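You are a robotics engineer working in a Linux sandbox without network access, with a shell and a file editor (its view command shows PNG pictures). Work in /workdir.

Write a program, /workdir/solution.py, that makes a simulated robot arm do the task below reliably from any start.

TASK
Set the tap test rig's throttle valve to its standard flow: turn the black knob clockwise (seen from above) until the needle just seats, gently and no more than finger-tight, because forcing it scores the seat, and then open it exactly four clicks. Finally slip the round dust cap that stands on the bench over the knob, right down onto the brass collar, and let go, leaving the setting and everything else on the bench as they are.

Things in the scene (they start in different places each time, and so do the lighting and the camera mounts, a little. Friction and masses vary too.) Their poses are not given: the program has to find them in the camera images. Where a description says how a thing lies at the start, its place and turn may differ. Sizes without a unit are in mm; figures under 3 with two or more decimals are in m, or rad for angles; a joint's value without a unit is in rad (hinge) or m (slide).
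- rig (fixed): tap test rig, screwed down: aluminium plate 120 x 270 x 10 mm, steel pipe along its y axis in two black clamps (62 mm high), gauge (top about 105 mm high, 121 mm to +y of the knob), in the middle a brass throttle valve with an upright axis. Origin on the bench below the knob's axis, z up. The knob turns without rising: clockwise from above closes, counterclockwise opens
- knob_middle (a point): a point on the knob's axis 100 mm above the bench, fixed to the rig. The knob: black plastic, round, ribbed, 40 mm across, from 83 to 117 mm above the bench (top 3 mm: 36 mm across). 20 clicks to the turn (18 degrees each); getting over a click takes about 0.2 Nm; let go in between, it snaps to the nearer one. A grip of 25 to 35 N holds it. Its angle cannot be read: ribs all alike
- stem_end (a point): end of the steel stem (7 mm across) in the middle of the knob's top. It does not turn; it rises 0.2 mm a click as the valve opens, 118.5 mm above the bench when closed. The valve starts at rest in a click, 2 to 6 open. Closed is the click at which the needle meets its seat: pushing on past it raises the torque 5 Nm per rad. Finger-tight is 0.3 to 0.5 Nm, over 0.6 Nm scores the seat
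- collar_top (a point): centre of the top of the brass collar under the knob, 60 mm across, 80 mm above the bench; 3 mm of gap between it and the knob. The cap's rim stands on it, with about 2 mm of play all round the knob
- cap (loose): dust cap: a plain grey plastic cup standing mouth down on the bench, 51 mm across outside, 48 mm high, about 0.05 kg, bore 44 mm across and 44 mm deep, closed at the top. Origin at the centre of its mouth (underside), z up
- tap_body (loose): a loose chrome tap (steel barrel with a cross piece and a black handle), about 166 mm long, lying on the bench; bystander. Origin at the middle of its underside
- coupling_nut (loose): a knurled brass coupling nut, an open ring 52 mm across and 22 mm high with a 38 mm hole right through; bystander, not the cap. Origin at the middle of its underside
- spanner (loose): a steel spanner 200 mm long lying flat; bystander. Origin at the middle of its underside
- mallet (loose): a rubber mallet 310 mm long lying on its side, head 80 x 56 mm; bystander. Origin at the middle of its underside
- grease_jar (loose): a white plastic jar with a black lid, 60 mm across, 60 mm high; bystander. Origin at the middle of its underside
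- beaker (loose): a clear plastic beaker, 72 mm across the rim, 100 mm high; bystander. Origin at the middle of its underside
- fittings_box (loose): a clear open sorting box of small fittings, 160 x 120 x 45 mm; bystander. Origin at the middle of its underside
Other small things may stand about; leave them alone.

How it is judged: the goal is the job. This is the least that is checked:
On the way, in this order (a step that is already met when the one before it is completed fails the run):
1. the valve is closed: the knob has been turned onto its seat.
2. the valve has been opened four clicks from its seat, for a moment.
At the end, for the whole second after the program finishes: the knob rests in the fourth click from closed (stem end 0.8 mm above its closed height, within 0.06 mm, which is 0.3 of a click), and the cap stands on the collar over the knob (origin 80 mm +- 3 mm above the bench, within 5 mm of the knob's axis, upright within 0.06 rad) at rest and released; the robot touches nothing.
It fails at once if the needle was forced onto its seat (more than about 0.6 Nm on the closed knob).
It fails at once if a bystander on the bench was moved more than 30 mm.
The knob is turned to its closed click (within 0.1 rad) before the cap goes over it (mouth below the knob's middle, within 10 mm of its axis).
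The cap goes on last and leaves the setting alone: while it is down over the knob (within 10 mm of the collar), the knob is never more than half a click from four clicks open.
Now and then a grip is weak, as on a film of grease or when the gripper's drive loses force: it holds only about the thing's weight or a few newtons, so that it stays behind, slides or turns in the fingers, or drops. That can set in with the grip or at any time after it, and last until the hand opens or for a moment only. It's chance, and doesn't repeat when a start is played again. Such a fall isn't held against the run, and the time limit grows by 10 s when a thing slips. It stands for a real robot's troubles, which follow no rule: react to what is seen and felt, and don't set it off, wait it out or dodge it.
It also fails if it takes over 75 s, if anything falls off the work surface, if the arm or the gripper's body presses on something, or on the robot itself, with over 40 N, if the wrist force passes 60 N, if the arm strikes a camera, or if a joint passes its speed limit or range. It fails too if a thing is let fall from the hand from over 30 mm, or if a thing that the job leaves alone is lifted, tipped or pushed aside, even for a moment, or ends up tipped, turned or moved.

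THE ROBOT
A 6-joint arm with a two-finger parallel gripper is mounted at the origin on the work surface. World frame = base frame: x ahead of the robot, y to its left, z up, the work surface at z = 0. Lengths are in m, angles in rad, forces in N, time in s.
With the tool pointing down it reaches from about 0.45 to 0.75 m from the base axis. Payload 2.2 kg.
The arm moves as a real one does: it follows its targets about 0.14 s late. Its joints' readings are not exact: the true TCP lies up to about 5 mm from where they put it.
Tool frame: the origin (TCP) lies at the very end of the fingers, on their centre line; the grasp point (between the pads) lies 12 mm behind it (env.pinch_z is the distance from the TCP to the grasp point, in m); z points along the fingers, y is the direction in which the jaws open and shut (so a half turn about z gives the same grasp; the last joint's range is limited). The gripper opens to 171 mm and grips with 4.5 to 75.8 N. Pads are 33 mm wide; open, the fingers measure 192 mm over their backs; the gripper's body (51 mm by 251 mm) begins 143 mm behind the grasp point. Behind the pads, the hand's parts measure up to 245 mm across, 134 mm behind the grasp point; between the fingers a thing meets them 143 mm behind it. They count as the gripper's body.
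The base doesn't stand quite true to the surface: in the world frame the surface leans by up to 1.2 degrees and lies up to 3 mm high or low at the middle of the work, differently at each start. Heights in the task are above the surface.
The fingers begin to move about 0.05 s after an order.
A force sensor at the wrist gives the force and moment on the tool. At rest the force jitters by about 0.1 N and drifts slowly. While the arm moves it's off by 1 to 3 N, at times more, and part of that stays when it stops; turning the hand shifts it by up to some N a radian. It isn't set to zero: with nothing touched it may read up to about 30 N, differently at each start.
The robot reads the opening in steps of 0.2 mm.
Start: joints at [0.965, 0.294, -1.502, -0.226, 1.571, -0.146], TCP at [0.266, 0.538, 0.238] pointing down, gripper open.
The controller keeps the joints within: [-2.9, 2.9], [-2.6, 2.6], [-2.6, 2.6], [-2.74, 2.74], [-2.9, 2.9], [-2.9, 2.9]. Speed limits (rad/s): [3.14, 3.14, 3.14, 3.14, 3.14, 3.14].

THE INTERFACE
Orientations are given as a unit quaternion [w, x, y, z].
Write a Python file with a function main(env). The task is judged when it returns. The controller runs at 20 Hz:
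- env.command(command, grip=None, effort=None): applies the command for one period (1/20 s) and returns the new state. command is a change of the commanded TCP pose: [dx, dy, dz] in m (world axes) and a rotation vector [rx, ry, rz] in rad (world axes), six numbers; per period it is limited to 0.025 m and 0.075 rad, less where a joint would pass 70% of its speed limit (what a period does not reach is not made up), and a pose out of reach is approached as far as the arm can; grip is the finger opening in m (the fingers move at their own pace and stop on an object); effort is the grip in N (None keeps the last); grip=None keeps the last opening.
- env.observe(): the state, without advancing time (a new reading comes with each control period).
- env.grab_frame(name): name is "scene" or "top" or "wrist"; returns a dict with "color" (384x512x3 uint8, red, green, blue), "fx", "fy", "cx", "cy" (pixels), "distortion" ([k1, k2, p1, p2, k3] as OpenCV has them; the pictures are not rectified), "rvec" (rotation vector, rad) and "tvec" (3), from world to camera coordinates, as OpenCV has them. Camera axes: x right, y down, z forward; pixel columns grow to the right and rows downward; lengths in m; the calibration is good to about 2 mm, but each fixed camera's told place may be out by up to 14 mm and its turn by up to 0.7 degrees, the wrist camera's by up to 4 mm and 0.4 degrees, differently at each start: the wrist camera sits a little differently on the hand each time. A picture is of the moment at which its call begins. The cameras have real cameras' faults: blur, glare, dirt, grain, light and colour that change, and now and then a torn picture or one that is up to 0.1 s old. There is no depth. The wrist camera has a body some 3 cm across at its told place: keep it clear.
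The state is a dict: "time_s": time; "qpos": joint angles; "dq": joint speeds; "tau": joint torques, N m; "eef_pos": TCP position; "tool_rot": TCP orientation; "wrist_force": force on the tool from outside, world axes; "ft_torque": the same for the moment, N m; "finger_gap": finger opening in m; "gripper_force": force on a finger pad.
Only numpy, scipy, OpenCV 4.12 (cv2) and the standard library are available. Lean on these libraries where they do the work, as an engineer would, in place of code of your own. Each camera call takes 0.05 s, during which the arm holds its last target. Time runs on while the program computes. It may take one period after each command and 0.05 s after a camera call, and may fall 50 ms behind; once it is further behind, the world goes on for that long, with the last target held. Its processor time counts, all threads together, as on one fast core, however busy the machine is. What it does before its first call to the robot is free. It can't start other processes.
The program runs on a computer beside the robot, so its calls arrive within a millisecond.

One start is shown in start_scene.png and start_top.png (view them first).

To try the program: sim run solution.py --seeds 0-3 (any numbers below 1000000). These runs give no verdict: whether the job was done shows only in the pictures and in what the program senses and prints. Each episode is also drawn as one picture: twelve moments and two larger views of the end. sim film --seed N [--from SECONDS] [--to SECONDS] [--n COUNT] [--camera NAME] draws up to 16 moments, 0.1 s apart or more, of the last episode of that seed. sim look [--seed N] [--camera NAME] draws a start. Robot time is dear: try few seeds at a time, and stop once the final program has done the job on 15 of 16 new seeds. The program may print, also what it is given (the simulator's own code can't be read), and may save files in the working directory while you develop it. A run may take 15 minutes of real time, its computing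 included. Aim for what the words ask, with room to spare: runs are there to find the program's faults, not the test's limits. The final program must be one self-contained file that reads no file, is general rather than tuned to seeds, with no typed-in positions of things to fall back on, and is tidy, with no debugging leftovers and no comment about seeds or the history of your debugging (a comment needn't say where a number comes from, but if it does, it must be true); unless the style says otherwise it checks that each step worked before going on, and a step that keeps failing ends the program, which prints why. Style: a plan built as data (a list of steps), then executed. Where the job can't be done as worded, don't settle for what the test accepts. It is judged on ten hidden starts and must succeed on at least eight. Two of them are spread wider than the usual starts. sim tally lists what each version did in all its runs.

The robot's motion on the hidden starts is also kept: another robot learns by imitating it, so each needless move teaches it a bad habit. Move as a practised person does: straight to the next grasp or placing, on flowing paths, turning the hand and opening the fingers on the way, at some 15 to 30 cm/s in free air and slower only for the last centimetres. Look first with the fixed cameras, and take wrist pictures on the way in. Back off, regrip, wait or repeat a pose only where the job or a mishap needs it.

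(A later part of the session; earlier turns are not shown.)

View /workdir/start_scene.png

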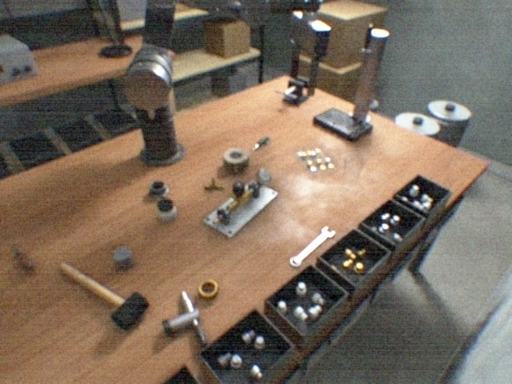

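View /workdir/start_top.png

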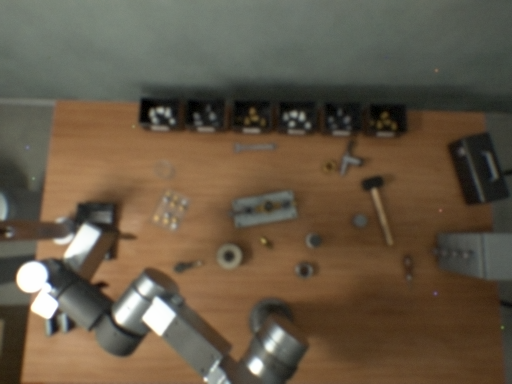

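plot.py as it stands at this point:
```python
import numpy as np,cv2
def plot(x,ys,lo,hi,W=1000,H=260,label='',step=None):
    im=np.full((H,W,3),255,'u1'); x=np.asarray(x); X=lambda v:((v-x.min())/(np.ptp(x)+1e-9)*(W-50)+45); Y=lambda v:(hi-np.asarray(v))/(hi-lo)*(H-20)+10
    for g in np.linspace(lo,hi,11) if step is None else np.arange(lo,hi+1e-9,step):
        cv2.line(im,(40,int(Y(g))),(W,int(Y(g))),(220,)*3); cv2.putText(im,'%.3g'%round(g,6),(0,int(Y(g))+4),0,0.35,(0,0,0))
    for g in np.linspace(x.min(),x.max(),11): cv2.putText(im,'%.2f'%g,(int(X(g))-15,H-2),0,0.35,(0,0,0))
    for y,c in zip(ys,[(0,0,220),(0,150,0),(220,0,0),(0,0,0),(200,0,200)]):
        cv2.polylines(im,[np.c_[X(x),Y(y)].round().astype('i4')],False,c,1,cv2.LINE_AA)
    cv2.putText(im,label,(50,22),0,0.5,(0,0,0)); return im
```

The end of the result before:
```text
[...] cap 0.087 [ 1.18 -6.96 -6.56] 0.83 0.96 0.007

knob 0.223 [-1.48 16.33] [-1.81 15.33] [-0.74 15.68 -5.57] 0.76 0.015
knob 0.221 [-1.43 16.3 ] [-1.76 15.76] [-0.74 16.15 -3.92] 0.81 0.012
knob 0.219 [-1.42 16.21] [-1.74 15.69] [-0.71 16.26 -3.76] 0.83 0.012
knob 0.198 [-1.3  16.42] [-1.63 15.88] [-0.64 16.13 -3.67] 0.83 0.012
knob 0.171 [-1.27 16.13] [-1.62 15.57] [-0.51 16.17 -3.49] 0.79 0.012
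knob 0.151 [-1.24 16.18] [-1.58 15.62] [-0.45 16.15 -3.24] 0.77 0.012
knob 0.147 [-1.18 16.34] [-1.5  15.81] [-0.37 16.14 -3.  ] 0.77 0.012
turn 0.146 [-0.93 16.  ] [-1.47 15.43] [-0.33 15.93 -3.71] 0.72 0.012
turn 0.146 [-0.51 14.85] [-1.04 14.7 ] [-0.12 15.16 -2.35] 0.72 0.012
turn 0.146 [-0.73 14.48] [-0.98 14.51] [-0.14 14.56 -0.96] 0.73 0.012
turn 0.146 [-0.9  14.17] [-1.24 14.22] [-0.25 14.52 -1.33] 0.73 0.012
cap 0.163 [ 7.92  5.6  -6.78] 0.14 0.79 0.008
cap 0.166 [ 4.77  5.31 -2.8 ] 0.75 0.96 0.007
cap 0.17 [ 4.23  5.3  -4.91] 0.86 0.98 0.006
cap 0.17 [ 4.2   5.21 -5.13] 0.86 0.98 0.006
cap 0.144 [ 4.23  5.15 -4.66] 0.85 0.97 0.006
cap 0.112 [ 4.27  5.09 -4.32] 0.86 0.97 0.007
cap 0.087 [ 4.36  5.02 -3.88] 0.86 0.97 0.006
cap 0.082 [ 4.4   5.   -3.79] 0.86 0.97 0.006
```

```bash
cd /workdir; cat > v6.py <<'E'
import glob,pickle,numpy as np
from scipy.spatial.transform import Rotation as Rot
np.set_printoptions(precision=2,suppress=True,linewidth=170)
for f in sorted(glob.glob('d/e[23]_*.pkl')):
    log,pics,F0,M0=pickle.load(open(f,'rb'))
    for i in [48,49,60,70,74,77,80,83,86,90,92]:
        l=log[i]; print(l['tag'],(l['eef_pos']-l['cp'])*1000,(Rot.from_quat(l['tool_rot'],scalar_first=True)*Rot.from_quat(l['cq']).inv()).as_rotvec()*1000,l['wrist_force']-F0)
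    print()
E
python3 v6.py
```

```text
go [-0.21  0.23  0.62] [0.03 0.01 0.64] [-0.26  0.24 -0.08]
go [-0.06  0.21  0.69] [ 0.03 -0.23  0.84] [-0.38  0.06 -0.21]
go [ 2.56 -0.58 14.99] [ 0.01 -0.49  0.47] [-0.23  0.29  0.43]
go [ 0.04 -0.8   1.65] [ 0.06  2.85 -0.51] [ 0.07  0.64 -0.81]
go [ 0.95 -0.43  1.1 ] [ 0.04 -1.24 -0.04] [-0.14 -0.05  0.22]
go [ 0.58 -0.35  0.81] [ 0.01 -0.66  0.04] [-0.22 -0.04 -0.15]
zero [ 0.45 -0.29  0.71] [ 0.04 -0.5   0.08] [ 0.12 -0.03 -0.12]
zero [ 0.39 -0.31  0.67] [ 0.   -0.4   0.03] [-0.21 -0.03  0.11]
close [ 0.37 -0.3   0.65] [ 0.02 -0.35  0.01] [ 0.12 -0.02 -0.19]
close [ 0.31 -0.32  0.54] [ 0.02 -0.1  -0.02] [-0.31  0.04  0.11]
close [-0.85  1.59 -0.46] [3.47 2.6  2.18] [-17.14   2.56  16.6 ]

go [-0.06  0.32  0.77] [-0.12 -0.49  0.93] [ 0.07 -0.09  0.09]
go [0.02 0.34 0.85] [-0.01 -0.62  1.04] [-0.13 -0.39  0.1 ]
go [ 0.66  0.06 14.42] [-0.15  0.74  0.01] [ 0.21  0.61 -0.25]
go [-0.24 -0.38  1.68] [-0.35  2.25 -0.07] [-0.07  0.61 -0.27]
go [ 0.87 -0.22  1.27] [ 0.23 -1.45  0.  ] [ 0.04 -0.18  0.44]
go [ 0.53 -0.24  0.94] [ 0.14 -0.75  0.05] [-0.02 -0.01  0.01]
zero [ 0.45 -0.28  0.86] [ 0.09 -0.62  0.01] [-0.21  0.01  0.06]
zero [ 0.35 -0.27  0.63] [ 0.08 -0.27  0.03] [-0.19 -0.14  0.06]
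close [ 0.32 -0.27  0.54] [ 0.06 -0.14  0.03] [-0.06  0.22  0.23]
close [ 0.31 -0.28  0.52] [ 0.04 -0.1   0.  ] [-0.28 -0.37  0.05]
close [-0.73  1.32 -0.  ] [2.22 2.3  2.47] [-15.63  -1.15  13.61]

go [-0.03  0.21  0.75] [-0.05 -0.39  0.83] [-0.02  0.1  -0.11]
go [0.04 0.19 0.79] [ 0.02 -0.47  0.91] [-0.41  0.12  0.07]
go [-1.09 -0.15 14.45] [-0.16  0.47  0.01] [ 0.43 -0.02 -0.26]
go [-0.43 -0.52  1.66] [-0.63  2.12 -0.13] [-0.26  0.25 -0.75]
go [ 0.8  -0.14  1.25] [ 0.42 -1.38  0.04] [ 0.05 -0.16  0.34]
go [ 0.56 -0.21  1.  ] [ 0.3  -0.88  0.01] [-0.03  0.02 -0.01]
zero [ 0.47 -0.23  0.9 ] [ 0.21 -0.71  0.05] [-0.12  0.02 -0.05]
zero [ 0.32 -0.25  0.61] [ 0.1  -0.19  0.06] [ 0.08  0.15 -0.13]
close [ 0.3  -0.29  0.55] [ 0.06 -0.06 -0.  ] [-0.21 -0.12  0.05]
close [ 0.3  -0.27  0.5 ] [0.04 0.   0.01] [-0.17 -0.09 -0.08]
close [ 0.85 -0.78  0.68] [-0.18 -1.12 -0.7 ] [ 4.03  0.29 -0.79]

go [-0.06  0.32  0.77] [-0.12 -0.49  0.93] [-0.13 -0.05  0.22]
go [0.02 0.34 0.85] [-0.01 -0.62  1.04] [ 0.01 -0.32  0.08]
go [ 0.86 -0.66 14.42] [-0.15  0.74  0.28] [ 0.59  0.29 -0.68]
go [-0.13 -0.73  1.67] [-0.27  2.26 -0.34] [-0.04  0.53 -0.62]
go [ 0.89 -0.28  1.27] [ 0.25 -1.45 -0.01] [ 0.19 -0.06  0.4 ]
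go [ 0.53 -0.26  0.94] [ 0.15 -0.75  0.07] [ 0.02  0.15 -0.11]
zero [ 0.45 -0.28  0.86] [ 0.1  -0.61  0.02] [ 0.17  0.22 -0.09]
zero [ 0.35 -0.28  0.63] [ 0.09 -0.27  0.03] [-0.14 -0.12  0.03]
close [ 0.32 -0.28  0.55] [ 0.07 -0.14  0.02] [-0.15 -0.03 -0.17]
close [ 0.3  -0.28  0.52] [ 0.05 -0.08  0.  ] [-0.07  0.02 -0.22]
close [ 0.27 -0.27  0.51] [ 0.06 -0.02  0.03] [-0.62 -0.19  0.05]
```

```bash
cd /workdir; cat > solution.py <<'E'
"""Set the throttle valve four clicks open from its seat and put the dust cap over the knob.

The fixed cameras say roughly where the rig and the cap are, the wrist camera
refines that on the way in, and the wrist sensor feels the clicks, the seat and
the collar. The job is the list PLAN at the end of the file.
"""
from collections import Counter, namedtuple

import cv2
import numpy as np
from scipy.interpolate import BSpline
from scipy.ndimage import gaussian_filter1d, minimum_filter1d
from scipy.optimize import least_squares
from scipy.spatial.transform import Rotation

# The things (m, rad)
PLATE_HALF = (0.060, 0.135)
PLATE_TOP = 0.010
KNOB_FROM_PLATE_MIDDLE = -0.022     # along the rig's y axis
KNOB_RADIUS = 0.020
STEM_RADIUS, STEM_TOP = 0.0035, 0.119
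COLLAR_RADIUS, COLLAR_TOP = 0.030, 0.080
CAP_RADIUS, CAP_HEIGHT = 0.0255, 0.048
CLICK = np.pi / 10
CLICKS_OPEN = 4
MOST_CLICKS_TO_SEAT = 7

# The robot
DT = 0.05
START_TCP, START_YAW = (0.266, 0.538, 0.238), 1.111     # the pose commanded at the start
WRIST_RANGE = 2.7

# Moving and gripping
SPEED, ACCELERATION = 0.27, 0.6
KNOB_OPENING, KNOB_EFFORT, KNOB_GRIP_DEPTH = 0.080, 30.0, 0.025
CAP_OPENING, CAP_EFFORT, CAP_GRIP_DEPTH = 0.075, 14.0, 0.028

# Feeling the valve (Nm, rad/s)
FEEL_RATE, PASS_RATE = 0.15, 0.48
SEAT_TORQUE = 0.33      # finger-tight, if it rises as steeply as only the seat makes it
SEAT_SLOPE = 6.8        # Nm/rad: a click's flank gives about 4.5, and the seat adds 5
TORQUE_LIMIT = 0.58     # more than any click takes


class StepFailed(Exception):
    pass


def xyz(point, z):
    return np.array([point[0], point[1], z])


def hand_axes(yaw):
    """Columns: along the pads' width, along the jaws, up."""
    return Rotation.from_euler("z", yaw).as_matrix()


# ---------------------------------------------------------------- pictures

class View:
    """A calibrated picture; several frames of a fixed camera are merged."""

    def __init__(self, *frames):
        f = frames[0]
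        pictures = np.float32([frame["color"] for frame in frames])
        self.color = np.median(pictures, axis=0) if len(frames) > 1 else pictures[0]
        self.K = np.array([[f["fx"], 0, f["cx"]], [0, f["fy"], f["cy"]], [0, 0, 1.0]])
        self.distortion = np.array(f["distortion"], float)
        self.R = cv2.Rodrigues(np.array(f["rvec"], float))[0]
        self.t = np.array(f["tvec"], float)
        self.eye = -self.R.T @ self.t

    def plan(self, corner, shape, res, blur):
        """The level plane through corner as a map: rows along x, columns along y."""
        to_camera = np.column_stack([self.R[:, 1] * res, self.R[:, 0] * res, self.R @ corner + self.t])
        maps = cv2.initUndistortRectifyMap(self.K, self.distortion, np.linalg.inv(to_camera),
                                           np.eye(3), shape[::-1], cv2.CV_32FC1)
        image = cv2.remap(self.color, *maps, cv2.INTER_LINEAR, borderMode=cv2.BORDER_REPLICATE)
        return cv2.GaussianBlur(image, (0, 0), blur)

    def around(self, centre, reach, res, blur):
        """A square map about centre, and the x, y of its first pixel."""
        n = int(reach / res)
        corner = centre - [n * res, n * res, 0]
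        return self.plan(corner, (2 * n + 1, 2 * n + 1), res, blur), corner[:2]

    def at_height(self, point, z):
        """Where the ray through point is at height z."""
        return self.eye + (point - self.eye) * (z - self.eye[2]) / (point[2] - self.eye[2])


def grid(reach, res):
    n = int(reach / res)
    return np.mgrid[-n:n + 1, -n:n + 1] * res


def inside(distance, edge):
    """1 where the signed distance is negative, 0 outside, with a soft edge."""
    return np.clip(0.5 - distance / edge, 0, 1).astype(np.float32)


def match(image, template):
    """Normalised correlation, indexed by the place of the template's centre."""
    h = template.shape[0] // 2
    score = cv2.matchTemplate(image, template, cv2.TM_CCOEFF_NORMED)
    return cv2.copyMakeBorder(score, h, h, h, h, cv2.BORDER_CONSTANT, value=-1)


def peak(score):
    """Place of the maximum, to a fraction of a pixel, and its value."""
    i, j = np.unravel_index(score.argmax(), score.shape)
    place = np.array([i, j], float)
    if 0 < i < score.shape[0] - 1 and 0 < j < score.shape[1] - 1:
        for axis, (a, b, c) in enumerate((score[i - 1:i + 2, j], score[i, j - 1:j + 2])):
            place[axis] += 0.5 * (a - c) / (a - 2 * b + c - 1e-9)
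    return place, float(score[i, j])


class BenchMap:
    """The bench within reach at one height: how grey and how light it is beside the wood around."""
    CORNER, SHAPE, RES = np.array([0.16, -0.66]), (185, 330), 0.004

    def __init__(self, view, z):
        self.view = view
        log = np.log(view.plan(xyz(self.CORNER, z), self.SHAPE, self.RES, 0.6) + 4)
        blue, light = log[..., 2] - log[..., 0], log.mean(axis=2)
        wood = self.background(blue, -1.5, 120)
        self.grey = np.clip((blue - wood) / np.maximum(-wood, 0.25), -0.5, 1.2)
        self.light = light - self.background(light, 1.0, 50)

    @staticmethod
    def background(image, lowest, gain):
        levels = np.clip((image - lowest) * gain, 0, 255).astype(np.uint8)
        return cv2.medianBlur(levels, 71).astype(np.float32) / gain + lowest

    def place(self, pixel):
        return self.CORNER + np.asarray(pixel) * self.RES

    def patch(self, image, place, reach):
        row, column = (place - self.CORNER) / self.RES
        side = 2 * int(reach / self.RES) + 1
        return cv2.getRectSubPix(image, (side, side), (float(column), float(row)))

    def cap_likeness(self, place):
        """Highest where a cap's outline is filled with plain mid grey."""
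        x, y = grid(0.050, self.RES)
        wall = (self.view.eye[:2] - place) * CAP_HEIGHT / self.view.eye[2]
        along = np.clip((x * wall[0] + y * wall[1]) / (wall @ wall + 1e-9), 0, 1)
        outline = inside(np.hypot(x - along * wall[0], y - along * wall[1]) - CAP_RADIUS, 0.012)
        shape = cv2.matchTemplate(self.patch(self.grey, place, 0.050), outline, cv2.TM_CCOEFF_NORMED)[0, 0]
        top = np.hypot(x, y) < 0.017
        light, grey = self.patch(self.light, place, 0.050)[top], self.patch(self.grey, place, 0.050)[top]
        return shape - 2 * light.std() - max(abs(light.mean() - 0.1) - 0.15, 0) - max(0.75 - grey.mean(), 0)

    def caps(self):
        """(likeness, place) of the round grey things, best first."""
        x, y = grid(0.044, self.RES)
        score = match(self.grey, inside(np.hypot(x, y) - CAP_RADIUS, 0.012))
        pixels = np.argwhere((score == cv2.dilate(score, np.ones((9, 9)))) & (score > 0.5))
        return sorted(((self.cap_likeness(p), p) for p in self.place(pixels)), key=lambda found: -found[0])

    def clutter(self, place, yaw):
        """How much that is not bare bench lies under fingers opened about place."""
        x, y = grid(0.090, self.RES)
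        across, jaws = x * np.cos(yaw) + y * np.sin(yaw), abs(y * np.cos(yaw) - x * np.sin(yaw))
        fingers = inside(abs(across) - 0.026, 0.016) * inside(jaws - 0.064, 0.024) * (np.hypot(x, y) > 0.036)
        grey, light = self.patch(self.grey, place, 0.090), self.patch(self.light, place, 0.090)
        things = np.clip(np.maximum(abs(grey) - 0.15, abs(light) - 0.45) / 0.25, 0, 1)
        return (things * fingers).sum() / fingers.sum()


def find_knob(top, scene):
    """The knob's x, y from the rig's plate in both fixed views, and the match's score (up to 2)."""
    maps = [BenchMap(view, PLATE_TOP) for view in (top, scene)]
    x, y = grid(0.17, BenchMap.RES)
    found = []
    for yaw in np.arange(-np.pi / 2, np.pi / 2, 0.1):
        across, along = x * np.cos(yaw) + y * np.sin(yaw), y * np.cos(yaw) - x * np.sin(yaw)
        plate = inside(np.maximum(abs(across) - PLATE_HALF[0], abs(along) - PLATE_HALF[1]), 0.006)
        plate *= 1 - 0.8 * inside(np.hypot(across / 0.025, along / 0.070) - 1, 0.3)     # the brass valve
        above, aslant = (match(cv2.copyMakeBorder(m.grey, 20, 20, 20, 20, cv2.BORDER_CONSTANT), plate) for m in maps)
        pixel, score = peak(above + cv2.dilate(aslant, np.ones((9, 9))))
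        found.append((maps[0].place(pixel - 20) + KNOB_FROM_PLATE_MIDDLE * hand_axes(yaw)[:2, 1], score))
    return max(found, key=lambda f: f[1])


def find_caps(above, aslant):
    """Places that look like the cap in both fixed cameras' maps, best first."""
    others = aslant.caps()
    ranked = []
    for likeness, place in above.caps():
        second = max([l for l, p in others if np.linalg.norm(p - place) < 0.045], default=0)
        ranked.append((likeness + 0.5 * max(second, 0), place))
    return [place for score, place in sorted(ranked, key=lambda r: -r[0]) if score > 0.7]


def fit_rim(view, centre, radius, channels):
    """Centre in space of a level circle of known radius, and the share of its rim that was seen.

    The distance comes from its apparent size. One channel: the rim is where it
    falls outward; several: where they change most.
    """
    res, step, rays = 0.0005, 0.00025, 96
    image, corner = view.around(centre, radius + 0.012, res, 1.0)
    image = image @ np.float32(channels).T
    angles = np.linspace(0, 2 * np.pi, rays, endpoint=False)
    outward = np.column_stack([np.cos(angles), np.sin(angles)])
    circle = np.array([centre[0], centre[1], radius])
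    for band in (0.0035, 0.0015):
        radii = circle[2] + np.arange(-band, band + step / 2, step)
        pixels = np.float32((circle[:2] + outward[:, None] * radii[:, None] - corner) / res)
        profiles = cv2.remap(image, pixels[..., 1], pixels[..., 0], cv2.INTER_LINEAR).reshape(rays, len(radii), -1)
        change = np.gradient(gaussian_filter1d(profiles, 0.7, axis=0, mode="wrap"), axis=1)
        change = -change[..., 0] if len(channels) == 1 else np.linalg.norm(change, axis=2)
        best = change[:, 1:-1].argmax(axis=1) + 1
        a, b, c = (change[np.arange(rays), best + k] for k in (-1, 0, 1))
        clear = (b > a) & (b > c) & (b > 0.3 * np.percentile(b, 80))
        if clear.sum() < 12:
            return centre, 0.0
        reach = radii[best] + 0.5 * step * (a - c) / np.minimum(a - 2 * b + c, -1e-6)
        rim = 1000 * (circle[:2] + outward * reach[:, None])[clear]
        fit = least_squares(lambda p: np.linalg.norm(rim - p[:2], axis=1) - p[2], 1000 * circle,
                            loss="cauchy", f_scale=0.3, max_nfev=15)
        circle = fit.x / 1000
    seen = (abs(fit.fun) < 0.5).sum() / rays
    return view.eye + (xyz(circle, centre[2]) - view.eye) * radius / circle[2], seen


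def see_stem(view, guess, reach=0.005):
    """The stem's end, a light dot on the black knob, at the guess's height; or None."""
    res = 0.0007
    image, corner = view.around(guess, reach + 0.007, res, 1.0)
    dot = inside(np.hypot(*grid(0.007, res)) - STEM_RADIUS, 0.002)
    pixel, score = peak(match(np.log(image + 4).mean(axis=2), dot))
    return xyz(corner + pixel * res, guess[2]) if score > 0.6 else None


def see_knob(view, guess, reach=0.045):
    """The stem's end in space, from the black knob on its brass collar; or None."""
    res, drop = 0.001, STEM_TOP - COLLAR_TOP
    image, corner = view.around(guess, reach + 0.040, res, 0.7)
    log = np.log(image + 4)
    x, y = grid(0.040, res)

    def disc(radius, below):
        seen_at = view.at_height(guess - [0, 0, below], guess[2]) - guess
        scale = (view.eye[2] - guess[2]) / (view.eye[2] - guess[2] + below)
        return inside(np.hypot(x - seen_at[0], y - seen_at[1]) - radius * scale, 0.002)

    knob = np.maximum.reduce([disc(KNOB_RADIUS - 0.001, below) for below in (0.004, 0.012, 0.020, 0.028)])
    brass = match(log[..., 0] + log[..., 1] - 2 * log[..., 2], disc(COLLAR_RADIUS, drop) * (1 - knob))
    black = match(log.mean(axis=2), 1 - knob + disc(STEM_RADIUS, 0))
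    pixel, score = peak(brass + 0.5 * black)
    if score < 0.55:
        return None
    stem = see_stem(view, xyz(corner + pixel * res, guess[2]))
    collar, seen = fit_rim(view, xyz(corner + pixel * res, guess[2] - drop), COLLAR_RADIUS, [[0.6, 0.4, -1]])
    if seen < 0.4 or abs(collar[2] + drop - STEM_TOP) > 0.025:
        return None
    return collar + [0, 0, drop] if stem is None else view.at_height(stem, collar[2] + drop)


def see_cap(view, guess, reach=0.040, least_seen=0.55):
    """The middle of the cap's top in space, if it is near the guess; or None."""
    res = 0.0015
    image, corner = view.around(guess, reach + 0.036, res, 0.7)
    log = np.log(image + 4)
    disc = inside(np.hypot(*grid(0.036, res)) - CAP_RADIUS, 0.003)
    pixel, score = peak(match(log[..., 2] - log[..., 0], disc))
    if score < 0.5:
        return None
    top, seen = fit_rim(view, xyz(corner + pixel * res, guess[2]), CAP_RADIUS, [[1, 0, -1], [0.2, 0.3, 0.2]])
    return top if seen >= least_seen else None


# ---------------------------------------------------------------- the arm

class Arm:
    """Keeps the commanded pose; the hand always points down."""

    def __init__(self, env):
        self.env = env
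        self.state = env.observe()
        self.pos, self.yaw = np.array(START_TCP), START_YAW
        self.force_zero, self.torque_zero = np.zeros(3), np.zeros(3)

    @property
    def tcp(self):
        return np.array(self.state["eef_pos"])

    @property
    def true_yaw(self):
        width = Rotation.from_quat(self.state["tool_rot"], scalar_first=True).apply([1, 0, 0])
        return self.yaw + (np.arctan2(width[1], width[0]) - self.yaw + np.pi) % (2 * np.pi) - np.pi

    @property
    def force(self):
        return self.state["wrist_force"] - self.force_zero

    @property
    def torque(self):
        return self.state["ft_torque"] - self.torque_zero

    def step(self, pos, yaw, grip=None, effort=None):
        move = pos - self.pos
        move *= min(1, 0.024 / max(np.linalg.norm(move), 1e-9))
        turn = np.clip(yaw - self.yaw, -0.07, 0.07)
        self.state = self.env.command([*move, 0, 0, turn], grip, effort)
        self.pos, self.yaw = self.pos + move, self.yaw + turn

    def hold(self, seconds, grip=None, effort=None):
        """Stay put; returns the states passed through."""
        states = []
        for _ in range(round(seconds / DT)):
            self.step(self.pos, self.yaw, grip, effort)
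            states.append(self.state)
        return states

    def tare(self, states):
        self.force_zero = np.mean([s["wrist_force"] for s in states], axis=0)
        self.torque_zero = np.mean([s["ft_torque"] for s in states], axis=0)

    def picture(self):
        self.state = self.env.observe()
        return View(self.env.grab_frame("wrist"))

    def in_hand(self, point):
        """A point relative to the TCP, in the axes of hand_axes."""
        tool = Rotation.from_quat(self.state["tool_rot"], scalar_first=True)
        return tool.inv().apply(point - self.tcp) * [1, -1, -1]

    def glide(self, points, yaw=None, grip=None, last_speed=0.10, watch=None):
        """One flowing move that rounds the corners of points and stops at the last.

        watch(way left) is called every period. It may take a picture, and
        returns by how much the goal should be shifted.
        """
        corners = np.array([self.pos, *points])
        degree = min(2, len(corners) - 1)
        knots = np.r_[[0] * degree, np.linspace(0, 1, len(corners) - degree + 1), [1] * degree]
        path = BSpline(knots, corners, degree)(np.linspace(0, 1, 300))
        piece = np.linalg.norm(np.diff(path, axis=0), axis=1) + 1e-9
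        way = np.r_[0, piece.cumsum()]
        left = way[-1] - way
        heading = np.gradient(path, way, axis=0)
        bend = np.linalg.norm(np.gradient(heading, way, axis=0), axis=1)
        speed = np.minimum.reduce([np.full(len(way), SPEED ** 2), 2 * ACCELERATION * way, ACCELERATION * left,
                                   last_speed ** 2 + 2 * ACCELERATION * np.maximum(left - 0.06, 0),
                                   2 * ACCELERATION / (bend + 1e-3)]) ** 0.5
        speed[1:-1] = np.minimum(speed, gaussian_filter1d(minimum_filter1d(speed, 9), 4) + 0.03)[1:-1]
        times = np.r_[0, (2 * piece / (speed[1:] + speed[:-1])).cumsum()]
        first_yaw, turn = self.yaw, 0 if yaw is None else yaw - self.yaw
        times *= max(1, abs(turn) / (0.6 * times[-1]))

        self.state = self.env.observe()
        began, t = self.state["time_s"], 0
        shift, eased, wanted = np.zeros(3), np.zeros(3), np.zeros(3)
        while t < times[-1] or np.linalg.norm(wanted - shift) > 0.0002:
            t = min(self.env.observe()["time_s"] - began + DT, t + 2 * DT)
            eased += 0.5 * (wanted - eased)
            shift += 0.5 * (eased - shift)
            u = min(t / (0.8 * times[-1]), 1)
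            self.step(np.array([np.interp(t, times, axis) for axis in path.T]) + shift,
                      first_yaw + turn * u * u * (3 - 2 * u), grip)
            if watch:
                wanted = watch(np.interp(t, times, left))

    def comply(self, turn=0.0, grip=None, effort=None):
        """One period on the knob: turn the hand, and let it go where the knob draws it."""
        before = self.tcp
        give = np.sign(self.force) * np.maximum(abs(self.force) - 1.5, 0) * 0.00012 * DT
        self.step(self.pos + give, self.yaw + turn, grip, effort)
        return self.tcp - before

    def wrist_angle(self, yaw, place):
        """The last joint's angle with the hand at this yaw over this place, roughly."""
        swing = np.arctan2(place[1], place[0]) - np.arctan2(self.tcp[1], self.tcp[0])
        return self.state["qpos"][5] + swing - (yaw - self.true_yaw)


class Sighting:
    """A watch for Arm.glide that refines a thing's place with wrist pictures on the way in."""

    def __init__(self, arm, see, guess, window):
        self.arm, self.see, self.guess, self.window = arm, see, guess, window
        self.found, self.pause = [], 0

    @property
    def place(self):
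        return np.median(self.found[-3:], axis=0) if self.found else self.guess

    def look(self):
        found = self.see(self.arm.picture(), self.place)
        if found is not None:
            self.found.append(found)

    def __call__(self, left):
        self.pause -= 1
        if self.pause <= 0 and self.window[0] < left < self.window[1]:
            self.look()
            self.pause = 3
        if len(self.found) < 2 and left < self.window[0]:
            self.arm.hold(0.2)
            for _ in range(5):
                self.look()
            if len(self.found) < 2:
                raise StepFailed("the wrist camera does not see it")
        return self.place - self.guess


class Turning:
    """The record of one turn of the knob, in clicks from a click's middle."""

    def __init__(self, arm, sense, origin):
        self.arm, self.sense, self.origin = arm, sense, origin
        self.clicks, self.resistance, self.tcps, self.yaws = (np.zeros(0), np.zeros(0), [], [])
        self.checked, self.drawn = 0, np.zeros(3)
        self.note()

    @property
    def commanded(self):
        return self.sense * (self.arm.yaw - self.origin) / CLICK

    def note(self):
        self.tcps.append(self.arm.tcp)
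        self.yaws.append(self.arm.true_yaw)
        self.clicks = np.append(self.clicks, self.sense * (self.yaws[-1] - self.origin) / CLICK)
        self.resistance = np.append(self.resistance, -self.sense * self.arm.torque[2])

    def advance(self, rate):
        self.arm.comply(self.sense * rate * DT)
        self.note()
        if np.linalg.norm(self.arm.force) > 40:
            raise StepFailed("the knob pushes the hand aside")

    def between(self, low, high):
        return (self.clicks >= low) & (self.clicks <= high)

    def level(self, click):
        """The reading with the knob at rest in this click; the sensor's zero shifts as the hand turns."""
        resting = self.resistance[self.between(click - 0.12, click + 0.01)]
        return resting.mean() if len(resting) else 0.0

    def slope(self):
        """How steeply the resistance has been rising, in Nm/rad."""
        recent = self.clicks > self.clicks[-1] - 0.09
        if recent.sum() < 3 or np.ptp(self.clicks[recent]) < 0.05:
            return 0.0
        return np.polyfit(self.clicks[recent] * CLICK, self.resistance[recent], 1)[0]

    def check_clicks(self):
        """Each click passed must have resisted, then given way and drawn the hand on, in its proper place."""
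        k = self.checked
        if self.clicks[-1] < k + 0.88:
            return
        span = self.between(k, k + 0.88)
        clicks, resistance = self.clicks[span] - k, self.resistance[span] - self.level(k)
        crest = resistance.argmax()
        gave = clicks[crest:][resistance[crest:] < 0.3 * resistance[crest]]
        if resistance[crest] < 0.15 or not 0.18 < clicks[crest] < 0.58 or not len(gave) or not 0.4 < gave[0] < 0.75 \
                or resistance[crest:].min() > -0.02:
            raise StepFailed("the knob slipped in the fingers")
        self.checked += 1

    def axis(self):
        """The knob's axis from the arc the TCP was drawn round, and where it lies in the hand."""
        rows = np.vstack([np.hstack([np.eye(2), -hand_axes(yaw)[:2, :1]]) for yaw in self.yaws])
        x, y, along = np.linalg.lstsq(rows, np.array(self.tcps)[:, :2].ravel(), rcond=None)[0]
        return np.array([x, y]), np.array([along, 0, 0])


# ---------------------------------------------------------------- the steps

class Job:
    def __init__(self, env):
        self.env, self.arm = env, Arm(env)
        self.stem = None                    # the end of the knob's stem
        self.stem_in_hand = None            # as the wrist camera sees it during the grip
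        self.camera_error = np.zeros(3)     # of the wrist camera, in the hand's axes
        self.seat_yaw = None
        self.bench, self.cap_places = None, []
        self.cap = None                     # the middle of the cap's top
        self.cap_in_hand = None

    def survey(self):
        frames = [[self.env.grab_frame(name) for name in ("top", "scene")] for _ in range(3)]
        top, scene = (View(*series) for series in zip(*frames))
        knob, score = find_knob(top, scene)
        if score < 0.9:
            raise StepFailed("the fixed cameras do not show the rig")
        self.stem = xyz(knob, STEM_TOP)
        self.bench = BenchMap(top, CAP_HEIGHT)
        self.cap_places = find_caps(self.bench, BenchMap(scene, CAP_HEIGHT))
        if not self.cap_places:
            raise StepFailed("the fixed cameras do not show the cap")
        self.cap = xyz(self.cap_places.pop(0), CAP_HEIGHT)

    def reach_knob(self):
        sighting = Sighting(self.arm, see_knob, self.stem, (0.035, 0.17))
        self.arm.glide([xyz(self.stem, 0.24), xyz(self.stem, 0.16), self.stem - [0, 0, KNOB_GRIP_DEPTH]],
                       grip=KNOB_OPENING, watch=sighting)
        self.stem = sighting.place

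    def grip_knob(self):
        arm = self.arm
        arm.tare(arm.hold(0.35, grip=2 * KNOB_RADIUS + 0.012)[-3:])
        for _ in range(8):
            drawn = arm.comply(grip=0.0, effort=KNOB_EFFORT)
            arm.step(arm.pos + 0.8 * drawn, arm.yaw) if np.linalg.norm(drawn) > 0.0004 else None
        if abs(arm.state["finger_gap"] - 2 * KNOB_RADIUS) > 0.004:
            raise StepFailed("the fingers did not close on the knob")
        stem = see_stem(arm.picture(), self.stem, reach=0.008)
        self.stem_in_hand = arm.in_hand(self.stem if stem is None else stem)

    def close_valve(self):
        """Turn clockwise, feeling slowly into each click's flank, until one is the seat."""
        turning, rate = Turning(self.arm, -1, self.arm.true_yaw), 0.0
        while turning.commanded < MOST_CLICKS_TO_SEAT + 0.5:
            click = int(turning.clicks[-1] + 0.3)
            rise, slope = turning.resistance[-1] - turning.level(click), turning.slope()
            if rise > TORQUE_LIMIT or (rise > SEAT_TORQUE and slope > SEAT_SLOPE):
                self.seat_yaw = turning.yaws[-1] + rise / max(slope, SEAT_SLOPE)
                return
            turning.check_clicks()
            if 0.2 < turning.clicks[-1] - click < 0.3 and rise < 0.07:
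                raise StepFailed("the knob slipped in the fingers")
            feeling = not 0.26 < turning.commanded % 1 < 0.88 or (slope > SEAT_SLOPE and rise > 0.1)
            rate = max(FEEL_RATE, 0.6 * rate) if feeling else min(rate + 0.12, PASS_RATE)
            turning.advance(rate)
        raise StepFailed("no seat was felt")

    def open_valve(self):
        """Turn back four clicks from the seat, feeling each one go by."""
        arm = self.arm
        turning = Turning(arm, +1, self.seat_yaw)
        while turning.clicks[-1] < CLICKS_OPEN - 0.05:
            turning.advance(np.clip((CLICKS_OPEN - turning.commanded) * CLICK / (2 * DT), 0, PASS_RATE))
            turning.check_clicks()
        if turning.checked != CLICKS_OPEN:
            raise StepFailed("four clicks were not felt")
        axis, in_hand = turning.axis()
        self.stem = xyz(axis, self.stem[2])
        self.camera_error = xyz(self.stem_in_hand - in_hand, 0)

    def let_go_of_knob(self):
        self.arm.hold(0.2, grip=CAP_OPENING)
        if self.arm.state["finger_gap"] < 2 * KNOB_RADIUS + 0.003:
            raise StepFailed("the fingers did not open")

    def free_knob(self):
        """After a slip: let the knob settle in a click, with room left to turn it shut."""
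        arm = self.arm
        arm.hold(0.3, grip=2 * KNOB_RADIUS + 0.016)
        unwind = arm.state["qpos"][5] + MOST_CLICKS_TO_SEAT * CLICK - WRIST_RANGE
        for _ in range(int(max(unwind, 0) / 0.06)):
            arm.step(arm.pos, arm.yaw + 0.06)

    def cap_from(self, view, guess, **options):
        error = hand_axes(self.arm.true_yaw) @ self.camera_error
        top = see_cap(view, guess + error, **options)
        return None if top is None else top - error

    def reach_cap(self):
        arm = self.arm
        yaws = [yaw for yaw in arm.yaw + np.arange(-1.6, 1.61, 0.1)
                if all(abs(arm.wrist_angle(yaw, place)) < WRIST_RANGE for place in (self.cap, self.stem))]
        yaw = min(yaws, key=lambda y: self.bench.clutter(self.cap[:2], y) + 0.04 * abs(y - arm.yaw))

        def see(view, guess):
            top = self.cap_from(view, guess)
            return top if top is not None and abs(top[2] - CAP_HEIGHT) < 0.025 else None

        sighting = Sighting(arm, see, self.cap, (0.040, 0.15))
        clear = max(self.stem[2] + 0.05, arm.pos[2])
        rise = [xyz(arm.pos, clear - 0.02), xyz(arm.pos, clear)] if arm.pos[2] < clear - 0.03 else []
        arm.glide([*rise, xyz(self.cap, clear), xyz(self.cap, 0.09), self.cap - [0, 0, CAP_GRIP_DEPTH]],
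                  yaw, CAP_OPENING, watch=sighting)
        self.cap = sighting.place

    def grip_cap(self):
        arm = self.arm
        arm.hold(0.15, grip=2 * CAP_RADIUS + 0.010)
        arm.hold(0.35, grip=0.0, effort=CAP_EFFORT)
        if abs(arm.state["finger_gap"] - 2 * CAP_RADIUS) > 0.004:
            raise StepFailed("the fingers did not close on the cap")
        self.cap_in_hand = xyz([0, 0], arm.in_hand(self.cap)[2])

    def over_collar(self, above):
        """The TCP's place with the cap's mouth this far above the collar."""
        top = self.stem + [0, 0, COLLAR_TOP - STEM_TOP + above + CAP_HEIGHT]
        return top - hand_axes(self.arm.yaw) @ self.cap_in_hand

    def carry_cap(self):
        arm = self.arm
        goal = self.over_collar(0.046)
        clear = goal[2] + 0.03
        measured, ticks = [], [0]

        def watch(left):
            ticks[0] += 1
            if arm.state["finger_gap"] < 2 * CAP_RADIUS - 0.005:
                raise StepFailed("the cap fell from the fingers")
            if ticks[0] % 8 == 0:
                view = arm.picture()
                top = self.cap_from(view, arm.tcp + hand_axes(arm.true_yaw) @ self.cap_in_hand, reach=0.012)
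                if top is not None:
                    measured.append(arm.in_hand(top))
                    print("in hand", np.round(measured[-1] * 1000, 1))
                    self.cap_in_hand = np.median(measured[-3:], axis=0) * [1, 0, 1]
            return self.over_collar(0.046) - goal

        arm.glide([xyz(arm.pos, 0.10), xyz(arm.pos, clear), xyz(goal, clear), goal], last_speed=0.15, watch=watch)

    def seat_cap(self):
        arm = self.arm
        arm.tare(arm.hold(0.3)[-3:])
        goal = self.over_collar(0)
        while arm.pos[2] > goal[2] - 0.012:
            left = arm.pos[2] - goal[2]
            arm.step(xyz(goal, arm.pos[2] - DT * (0.04 if left > 0.005 else 0.012)), arm.yaw)
            if arm.force[2] > 4:
                break
        print("contact", np.round((arm.tcp - goal) * 1000, 1), np.round(arm.force, 1))
        if abs(arm.tcp[2] - goal[2]) > 0.006:
            raise StepFailed("the cap did not go down onto the collar")
        arm.step(xyz(arm.pos, arm.tcp[2]), arm.yaw)

    def let_go_of_cap(self):
        arm = self.arm
        arm.hold(0.25, grip=CAP_OPENING)
        arm.glide([arm.pos + [0, 0, 0.07]], last_speed=SPEED)
        arm.hold(0.15)
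        expected = self.stem + [0, 0, COLLAR_TOP + CAP_HEIGHT - STEM_TOP]
        top = self.cap_from(arm.picture(), expected, reach=0.012)
        print("end", None if top is None else np.round((top - expected) * 1000, 1))


Step = namedtuple("Step", "name action remedy resume", defaults=(None, None))

PLAN = [
    Step("survey the bench", Job.survey),
    Step("reach the knob", Job.reach_knob),
    Step("grip the knob", Job.grip_knob, Job.free_knob),
    Step("close the valve", Job.close_valve, Job.free_knob, "grip the knob"),
    Step("open four clicks", Job.open_valve, Job.free_knob, "grip the knob"),
    Step("let go of the knob", Job.let_go_of_knob),
    Step("reach the cap", Job.reach_cap),
    Step("grip the cap", Job.grip_cap),
    Step("carry the cap", Job.carry_cap),
    Step("seat the cap", Job.seat_cap),
    Step("let go of the cap", Job.let_go_of_cap),
]
TRIES = 3


def main(env):
    job, failures, index = Job(env), Counter(), 0
    names = [step.name for step in PLAN]
    while index < len(PLAN):
        step = PLAN[index]
        try:
            step.action(job)
            index += 1
        except StepFailed as reason:
            failures[step.name] += 1
            print(f"{env.observe()['time_s']:.1f} s, {step.name}: {reason}")
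            if failures[step.name] >= TRIES:
                print("Giving up.")
                return
            if step.remedy:
                step.remedy(job)
            index = names.index(step.resume or step.name)
    print("Done: the valve is four clicks open and the cap is on.")
E
cat > wrap.txt <<'E'

import pickle,time,traceback
class _Rec:
    def __init__(s,env): s.e=env; s.log=[]; s.pics=[]; s.tag=''; s.pinch_z=env.pinch_z; s.cum=np.zeros(6)
    def observe(s): return s.e.observe()
    def command(s,c,g=None,e=None):
        st=s.e.command(c,g,e); s.cum=s.cum+np.array(c); s.log.append(dict(st,cum=s.cum,tag=s.tag)); return st
    def grab_frame(s,n):
        st=s.e.observe(); f=s.e.grab_frame(n); s.pics.append((n,f,st,s.tag)); return f
_main=main
def main(env):
    r=_Rec(env); jobs=[]; ev=[]
    def w(f,name):
        def g(job):
            r.tag=name; jobs[:]=[job]; ev.append((name,env.observe()['time_s'],len(r.log))); return f(job)
        return g
    for i,s in enumerate(PLAN): PLAN[i]=s._replace(action=w(s.action,s.name),remedy=s.remedy and w(s.remedy,'remedy'))
    key='%d'%abs(env.observe()['wrist_force']@[1e4,1e3,1e2])
    try: _main(r)
    except Exception: traceback.print_exc(); raise
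    finally:
        j=jobs[0]; print('key',key,'camerr',np.round(j.camera_error*1000,1),'stem',np.round(j.stem,4),'cap',np.round(j.cap,3))
        pickle.dump(dict(log=r.log,pics=r.pics,ev=ev,key=key,job={k:v for k,v in vars(j).items() if k not in('env','arm','bench')}),open('d/run_%d_%s.pkl'%(time.time_ns(),key),'wb'))
E
cat > dev.sh <<'E'
cat solution.py wrap.txt > dev.py; sim run dev.py --seeds $1 | grep -v drawn
E
cat > tq.py <<'E'
import glob,pickle,numpy as np,cv2,sys
from plot import plot
from scipy.spatial.transform import Rotation as Rot
rows=[]
fs=sorted(glob.glob('d/run_*.pkl'))
fs=fs[-int(sys.argv[1]):] if len(sys.argv[1])<3 else [[f for f in fs if k in f.split('_')[2]][-1] for k in sys.argv[1:]]
for f in fs:
    D=pickle.load(open(f,'rb')); L=D['log']
    log=[l for l in L if l['tag'] in('grip the knob','close the valve','open four clicks','let go of the knob','remedy')]
    g=lambda k:np.array([l[k] for l in log]); t=g('time_s'); yaw=np.unwrap(np.arctan2(*Rot.from_quat(g('tool_rot'),scalar_first=True).apply([1,0,0]).T[1::-1]))
    M=g('ft_torque')-g('ft_torque')[4:7].mean(0);F=g('wrist_force')-g('wrist_force')[4:7].mean(0); H=230
    a=[plot((yaw[0]-yaw)/(np.pi/10),[M[:,2]],-.6,.6,700,H,label=D['key'],step=.1),plot(t,list(F.T)+[M[:,2]*30,g('gripper_force')/2],-20,20,700,H)]
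    log=[l for l in L if l['tag'] in('seat the cap','let go of the cap')] or L[-60:]
    a.append(plot(g('time_s'),list((g('wrist_force')-g('wrist_force')[3]).T)+[(g('eef_pos')[:,2]-g('eef_pos')[:,2].min())*400-20],-20,20,500,H))
    rows.append(np.hstack(a))
cv2.imwrite('d/v.png',np.vstack(rows))
E
sh dev.sh 0-3; python3 tq.py 4
```

View /workdir/d/v.png

```text
seed 0: ran (22.97 s, 0.12 s of it while the program computed)
  peaks (forces smoothed over 0.04 s; joint_speed as a share of its limit): {'wrist_N': 22.0, 'joint_speed': 0.26}
  printed:
    8.9 s, open four clicks: the knob slipped in the fingers
    13.5 s, open four clicks: the knob slipped in the fingers
    21.7 s, open four clicks: the knob slipped in the fingers
    Giving up.
    key 56524 camerr [0. 0. 0.] stem [0.5926 0.1731 0.1224] cap [ 0.388 -0.252  0.048]
seed 1: ran (25.37 s, 0.12 s of it while the program computed)
  peaks (forces smoothed over 0.04 s; joint_speed as a share of its limit): {'wrist_N': 13.35, 'joint_speed': 0.42}
  printed:
    9.1 s, open four clicks: the knob slipped in the fingers
    in hand [ 0.9 -0.2 26.9]
    in hand [ 1.3 -0.3 28.3]
    in hand [ 1.3 -0.2 28.8]
    in hand [ 1.1 -0.1 28.6]
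    in hand [ 1.1 -0.2 28.2]
    in hand [ 1.2 -0.2 28.7]
    contact [ 1.  -0.3 -4.5] [-4.1 -2.   8.4]
    end None
    Done: the valve is four clicks open and the cap is on.
    key 5169 camerr [1.9 1.4 0. ] stem [0.5555 0.2375 0.1228] cap [ 0.456 -0.111  0.047]
seed 2: ran (23.28 s, 0.13 s of it while the program computed)
  peaks (forces smoothed over 0.04 s; joint_speed as a share of its limit): {'wrist_N': 31.29, 'joint_speed': 0.34}
  printed:
    8.2 s, open four clicks: the knob slipped in the fingers
    in hand [ 0.4  0.  27.1]
    in hand [ 0.4  0.  27.5]
    in hand [ 0.4  0.1 28.3]
    in hand [-0.1 -0.  26.8]
    contact [ 1.3 -0.3 -2.7] [-1.6  0.5  5.5]
    end None
    Done: the valve is four clicks open and the cap is on.
    key 8476 camerr [-1.4 -1.9  0. ] stem [0.4657 0.0852 0.1181] cap [ 0.526 -0.116  0.041]
seed 3: ran (22.82 s, 0.12 s of it while the program computed)
  peaks (forces smoothed over 0.04 s; joint_speed as a share of its limit): {'wrist_N': 17.89, 'joint_speed': 0.28}
  printed:
    6.5 s, open four clicks: the knob slipped in the fingers
    in hand [ 0.1 -0.4 25.9]
    in hand [ 0.2 -0.4 26.6]
    in hand [ 0.1 -0.4 27.2]
    in hand [ 0.1 -0.5 27.1]
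    in hand [ 0.1 -0.5 26.9]
    in hand [-0.1 -0.5 26.4]
    contact [ 1.4 -0.4  0.5] [-2.   0.1  6.1]
    end None
    Done: the valve is four clicks open and the cap is on.
    key 44431 camerr [ 1.1 -0.6  0. ] stem [0.4822 0.0706 0.1155] cap [ 0.605 -0.33   0.045]
4 run
```

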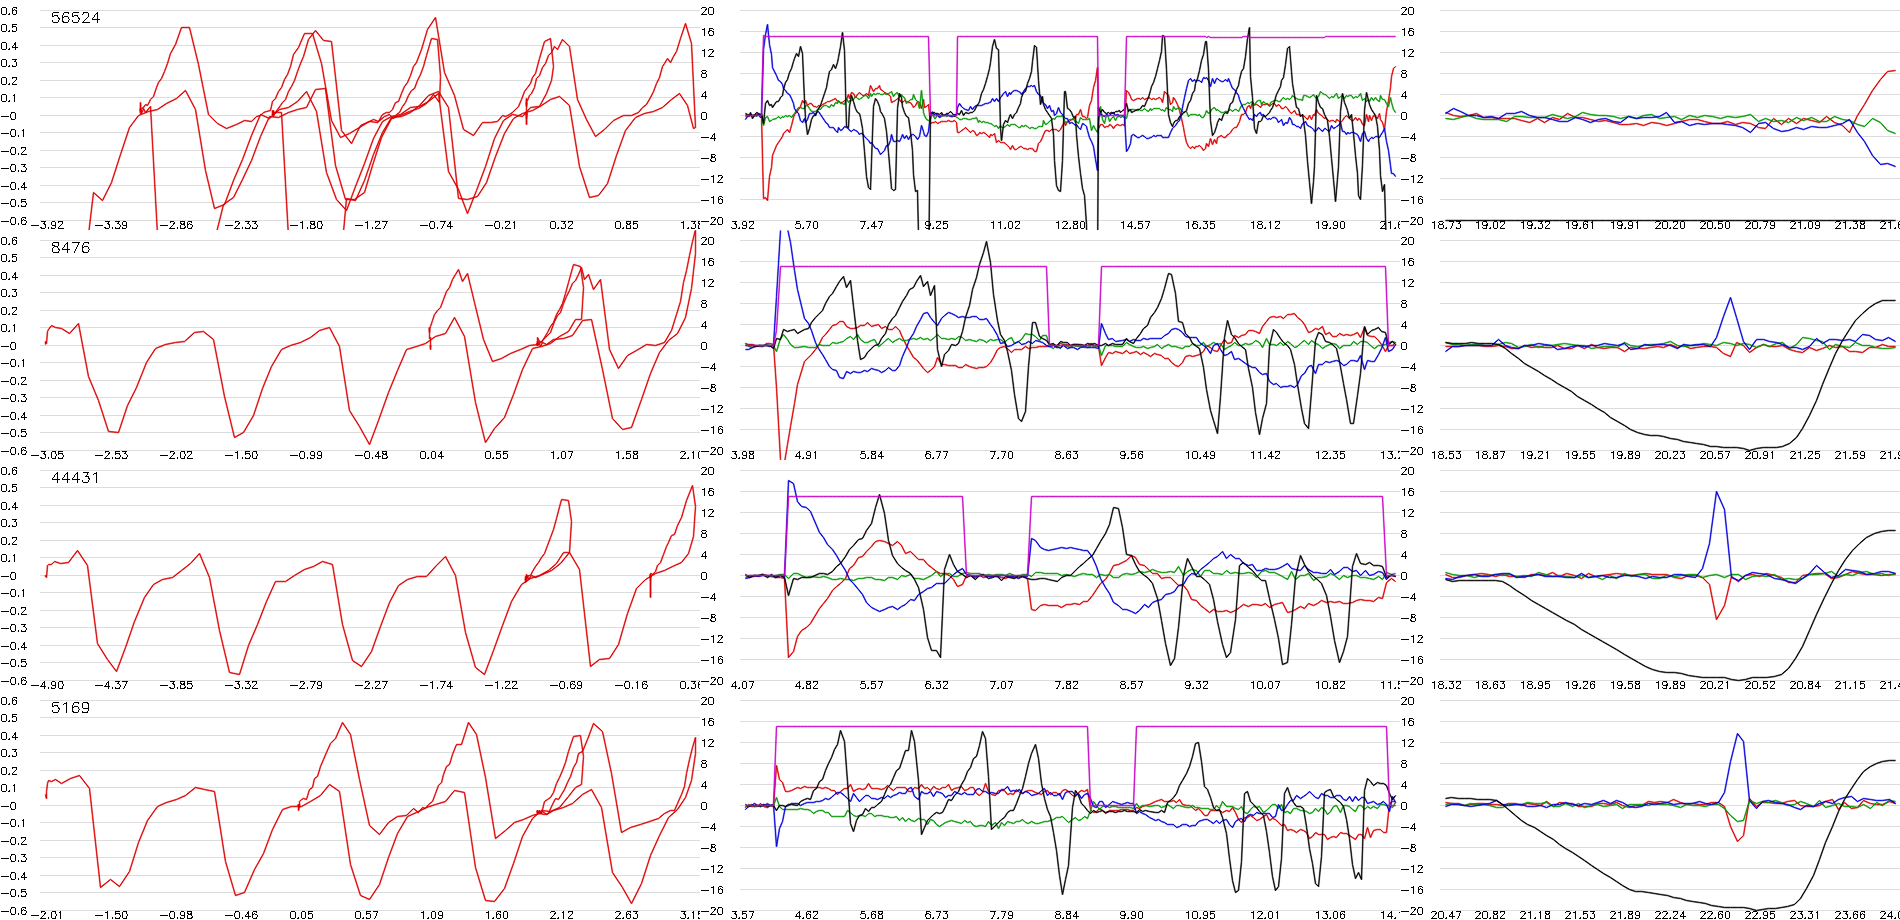

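```bash
cd /workdir; cat > ov.py <<'E'
import glob,pickle,numpy as np,cv2,sys
from scipy.spatial.transform import Rotation as Rot
CL=np.pi/10
im=np.full((900,1700,3),255,'u1')
X=lambda p:(np.asarray(p)+0.4)*1200; Y=lambda m:650-np.asarray(m)*900
for p in np.arange(-.4,1,.1): cv2.line(im,(int(X(p)),0),(int(X(p)),900),(220,)*3); cv2.putText(im,'%.1f'%p,(int(X(p)),890),0,.5,(0,0,0))
for m in np.arange(-.2,.8,.1): cv2.line(im,(0,int(Y(m))),(1700,int(Y(m))),(220,)*3); cv2.putText(im,'%.1f'%m,(0,int(Y(m))),0,.5,(0,0,0))
for f in sorted(glob.glob('d/run_*.pkl'))[-int(sys.argv[1]):]:
    D=pickle.load(open(f,'rb')); L=D['log']; ev=D['ev']+[('',0,len(L))]
    for i,(n,t,a) in enumerate(ev[:-1]):
        if n!='close the valve': continue
        z=np.mean([l['ft_torque'][2] for l in L[ev[i-1][2]+4:ev[i-1][2]+7]])
        log=L[a-1:ev[i+1][2]+2]; g=lambda k:np.array([l[k] for l in log])
        yaw=np.unwrap(np.arctan2(*Rot.from_quat(g('tool_rot'),scalar_first=True).apply([1,0,0]).T[1::-1])); ph=(yaw[0]-yaw)/CL; M=g('ft_torque')[:,2]-z
        for k in range(int(ph.max()+.1)+1):
            s=(ph>k-.4)&(ph<k+1); b=M[(ph>k-.12)&(ph<k+.01)].mean() if k else 0
            c=(0,0,255) if k==0 else (0,140,0) if ph.max()>k+.5 else (255,0,0)
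            P=np.c_[X(ph[s]-k),Y(M[s]-b)].round().astype('i4'); cv2.polylines(im,[P],False,c,1,cv2.LINE_AA)
            for p in P: cv2.circle(im,tuple(map(int,p)),2,c,-1)
cv2.imwrite('d/v.png',im)
E
python3 ov.py 4
```

View /workdir/d/v.png

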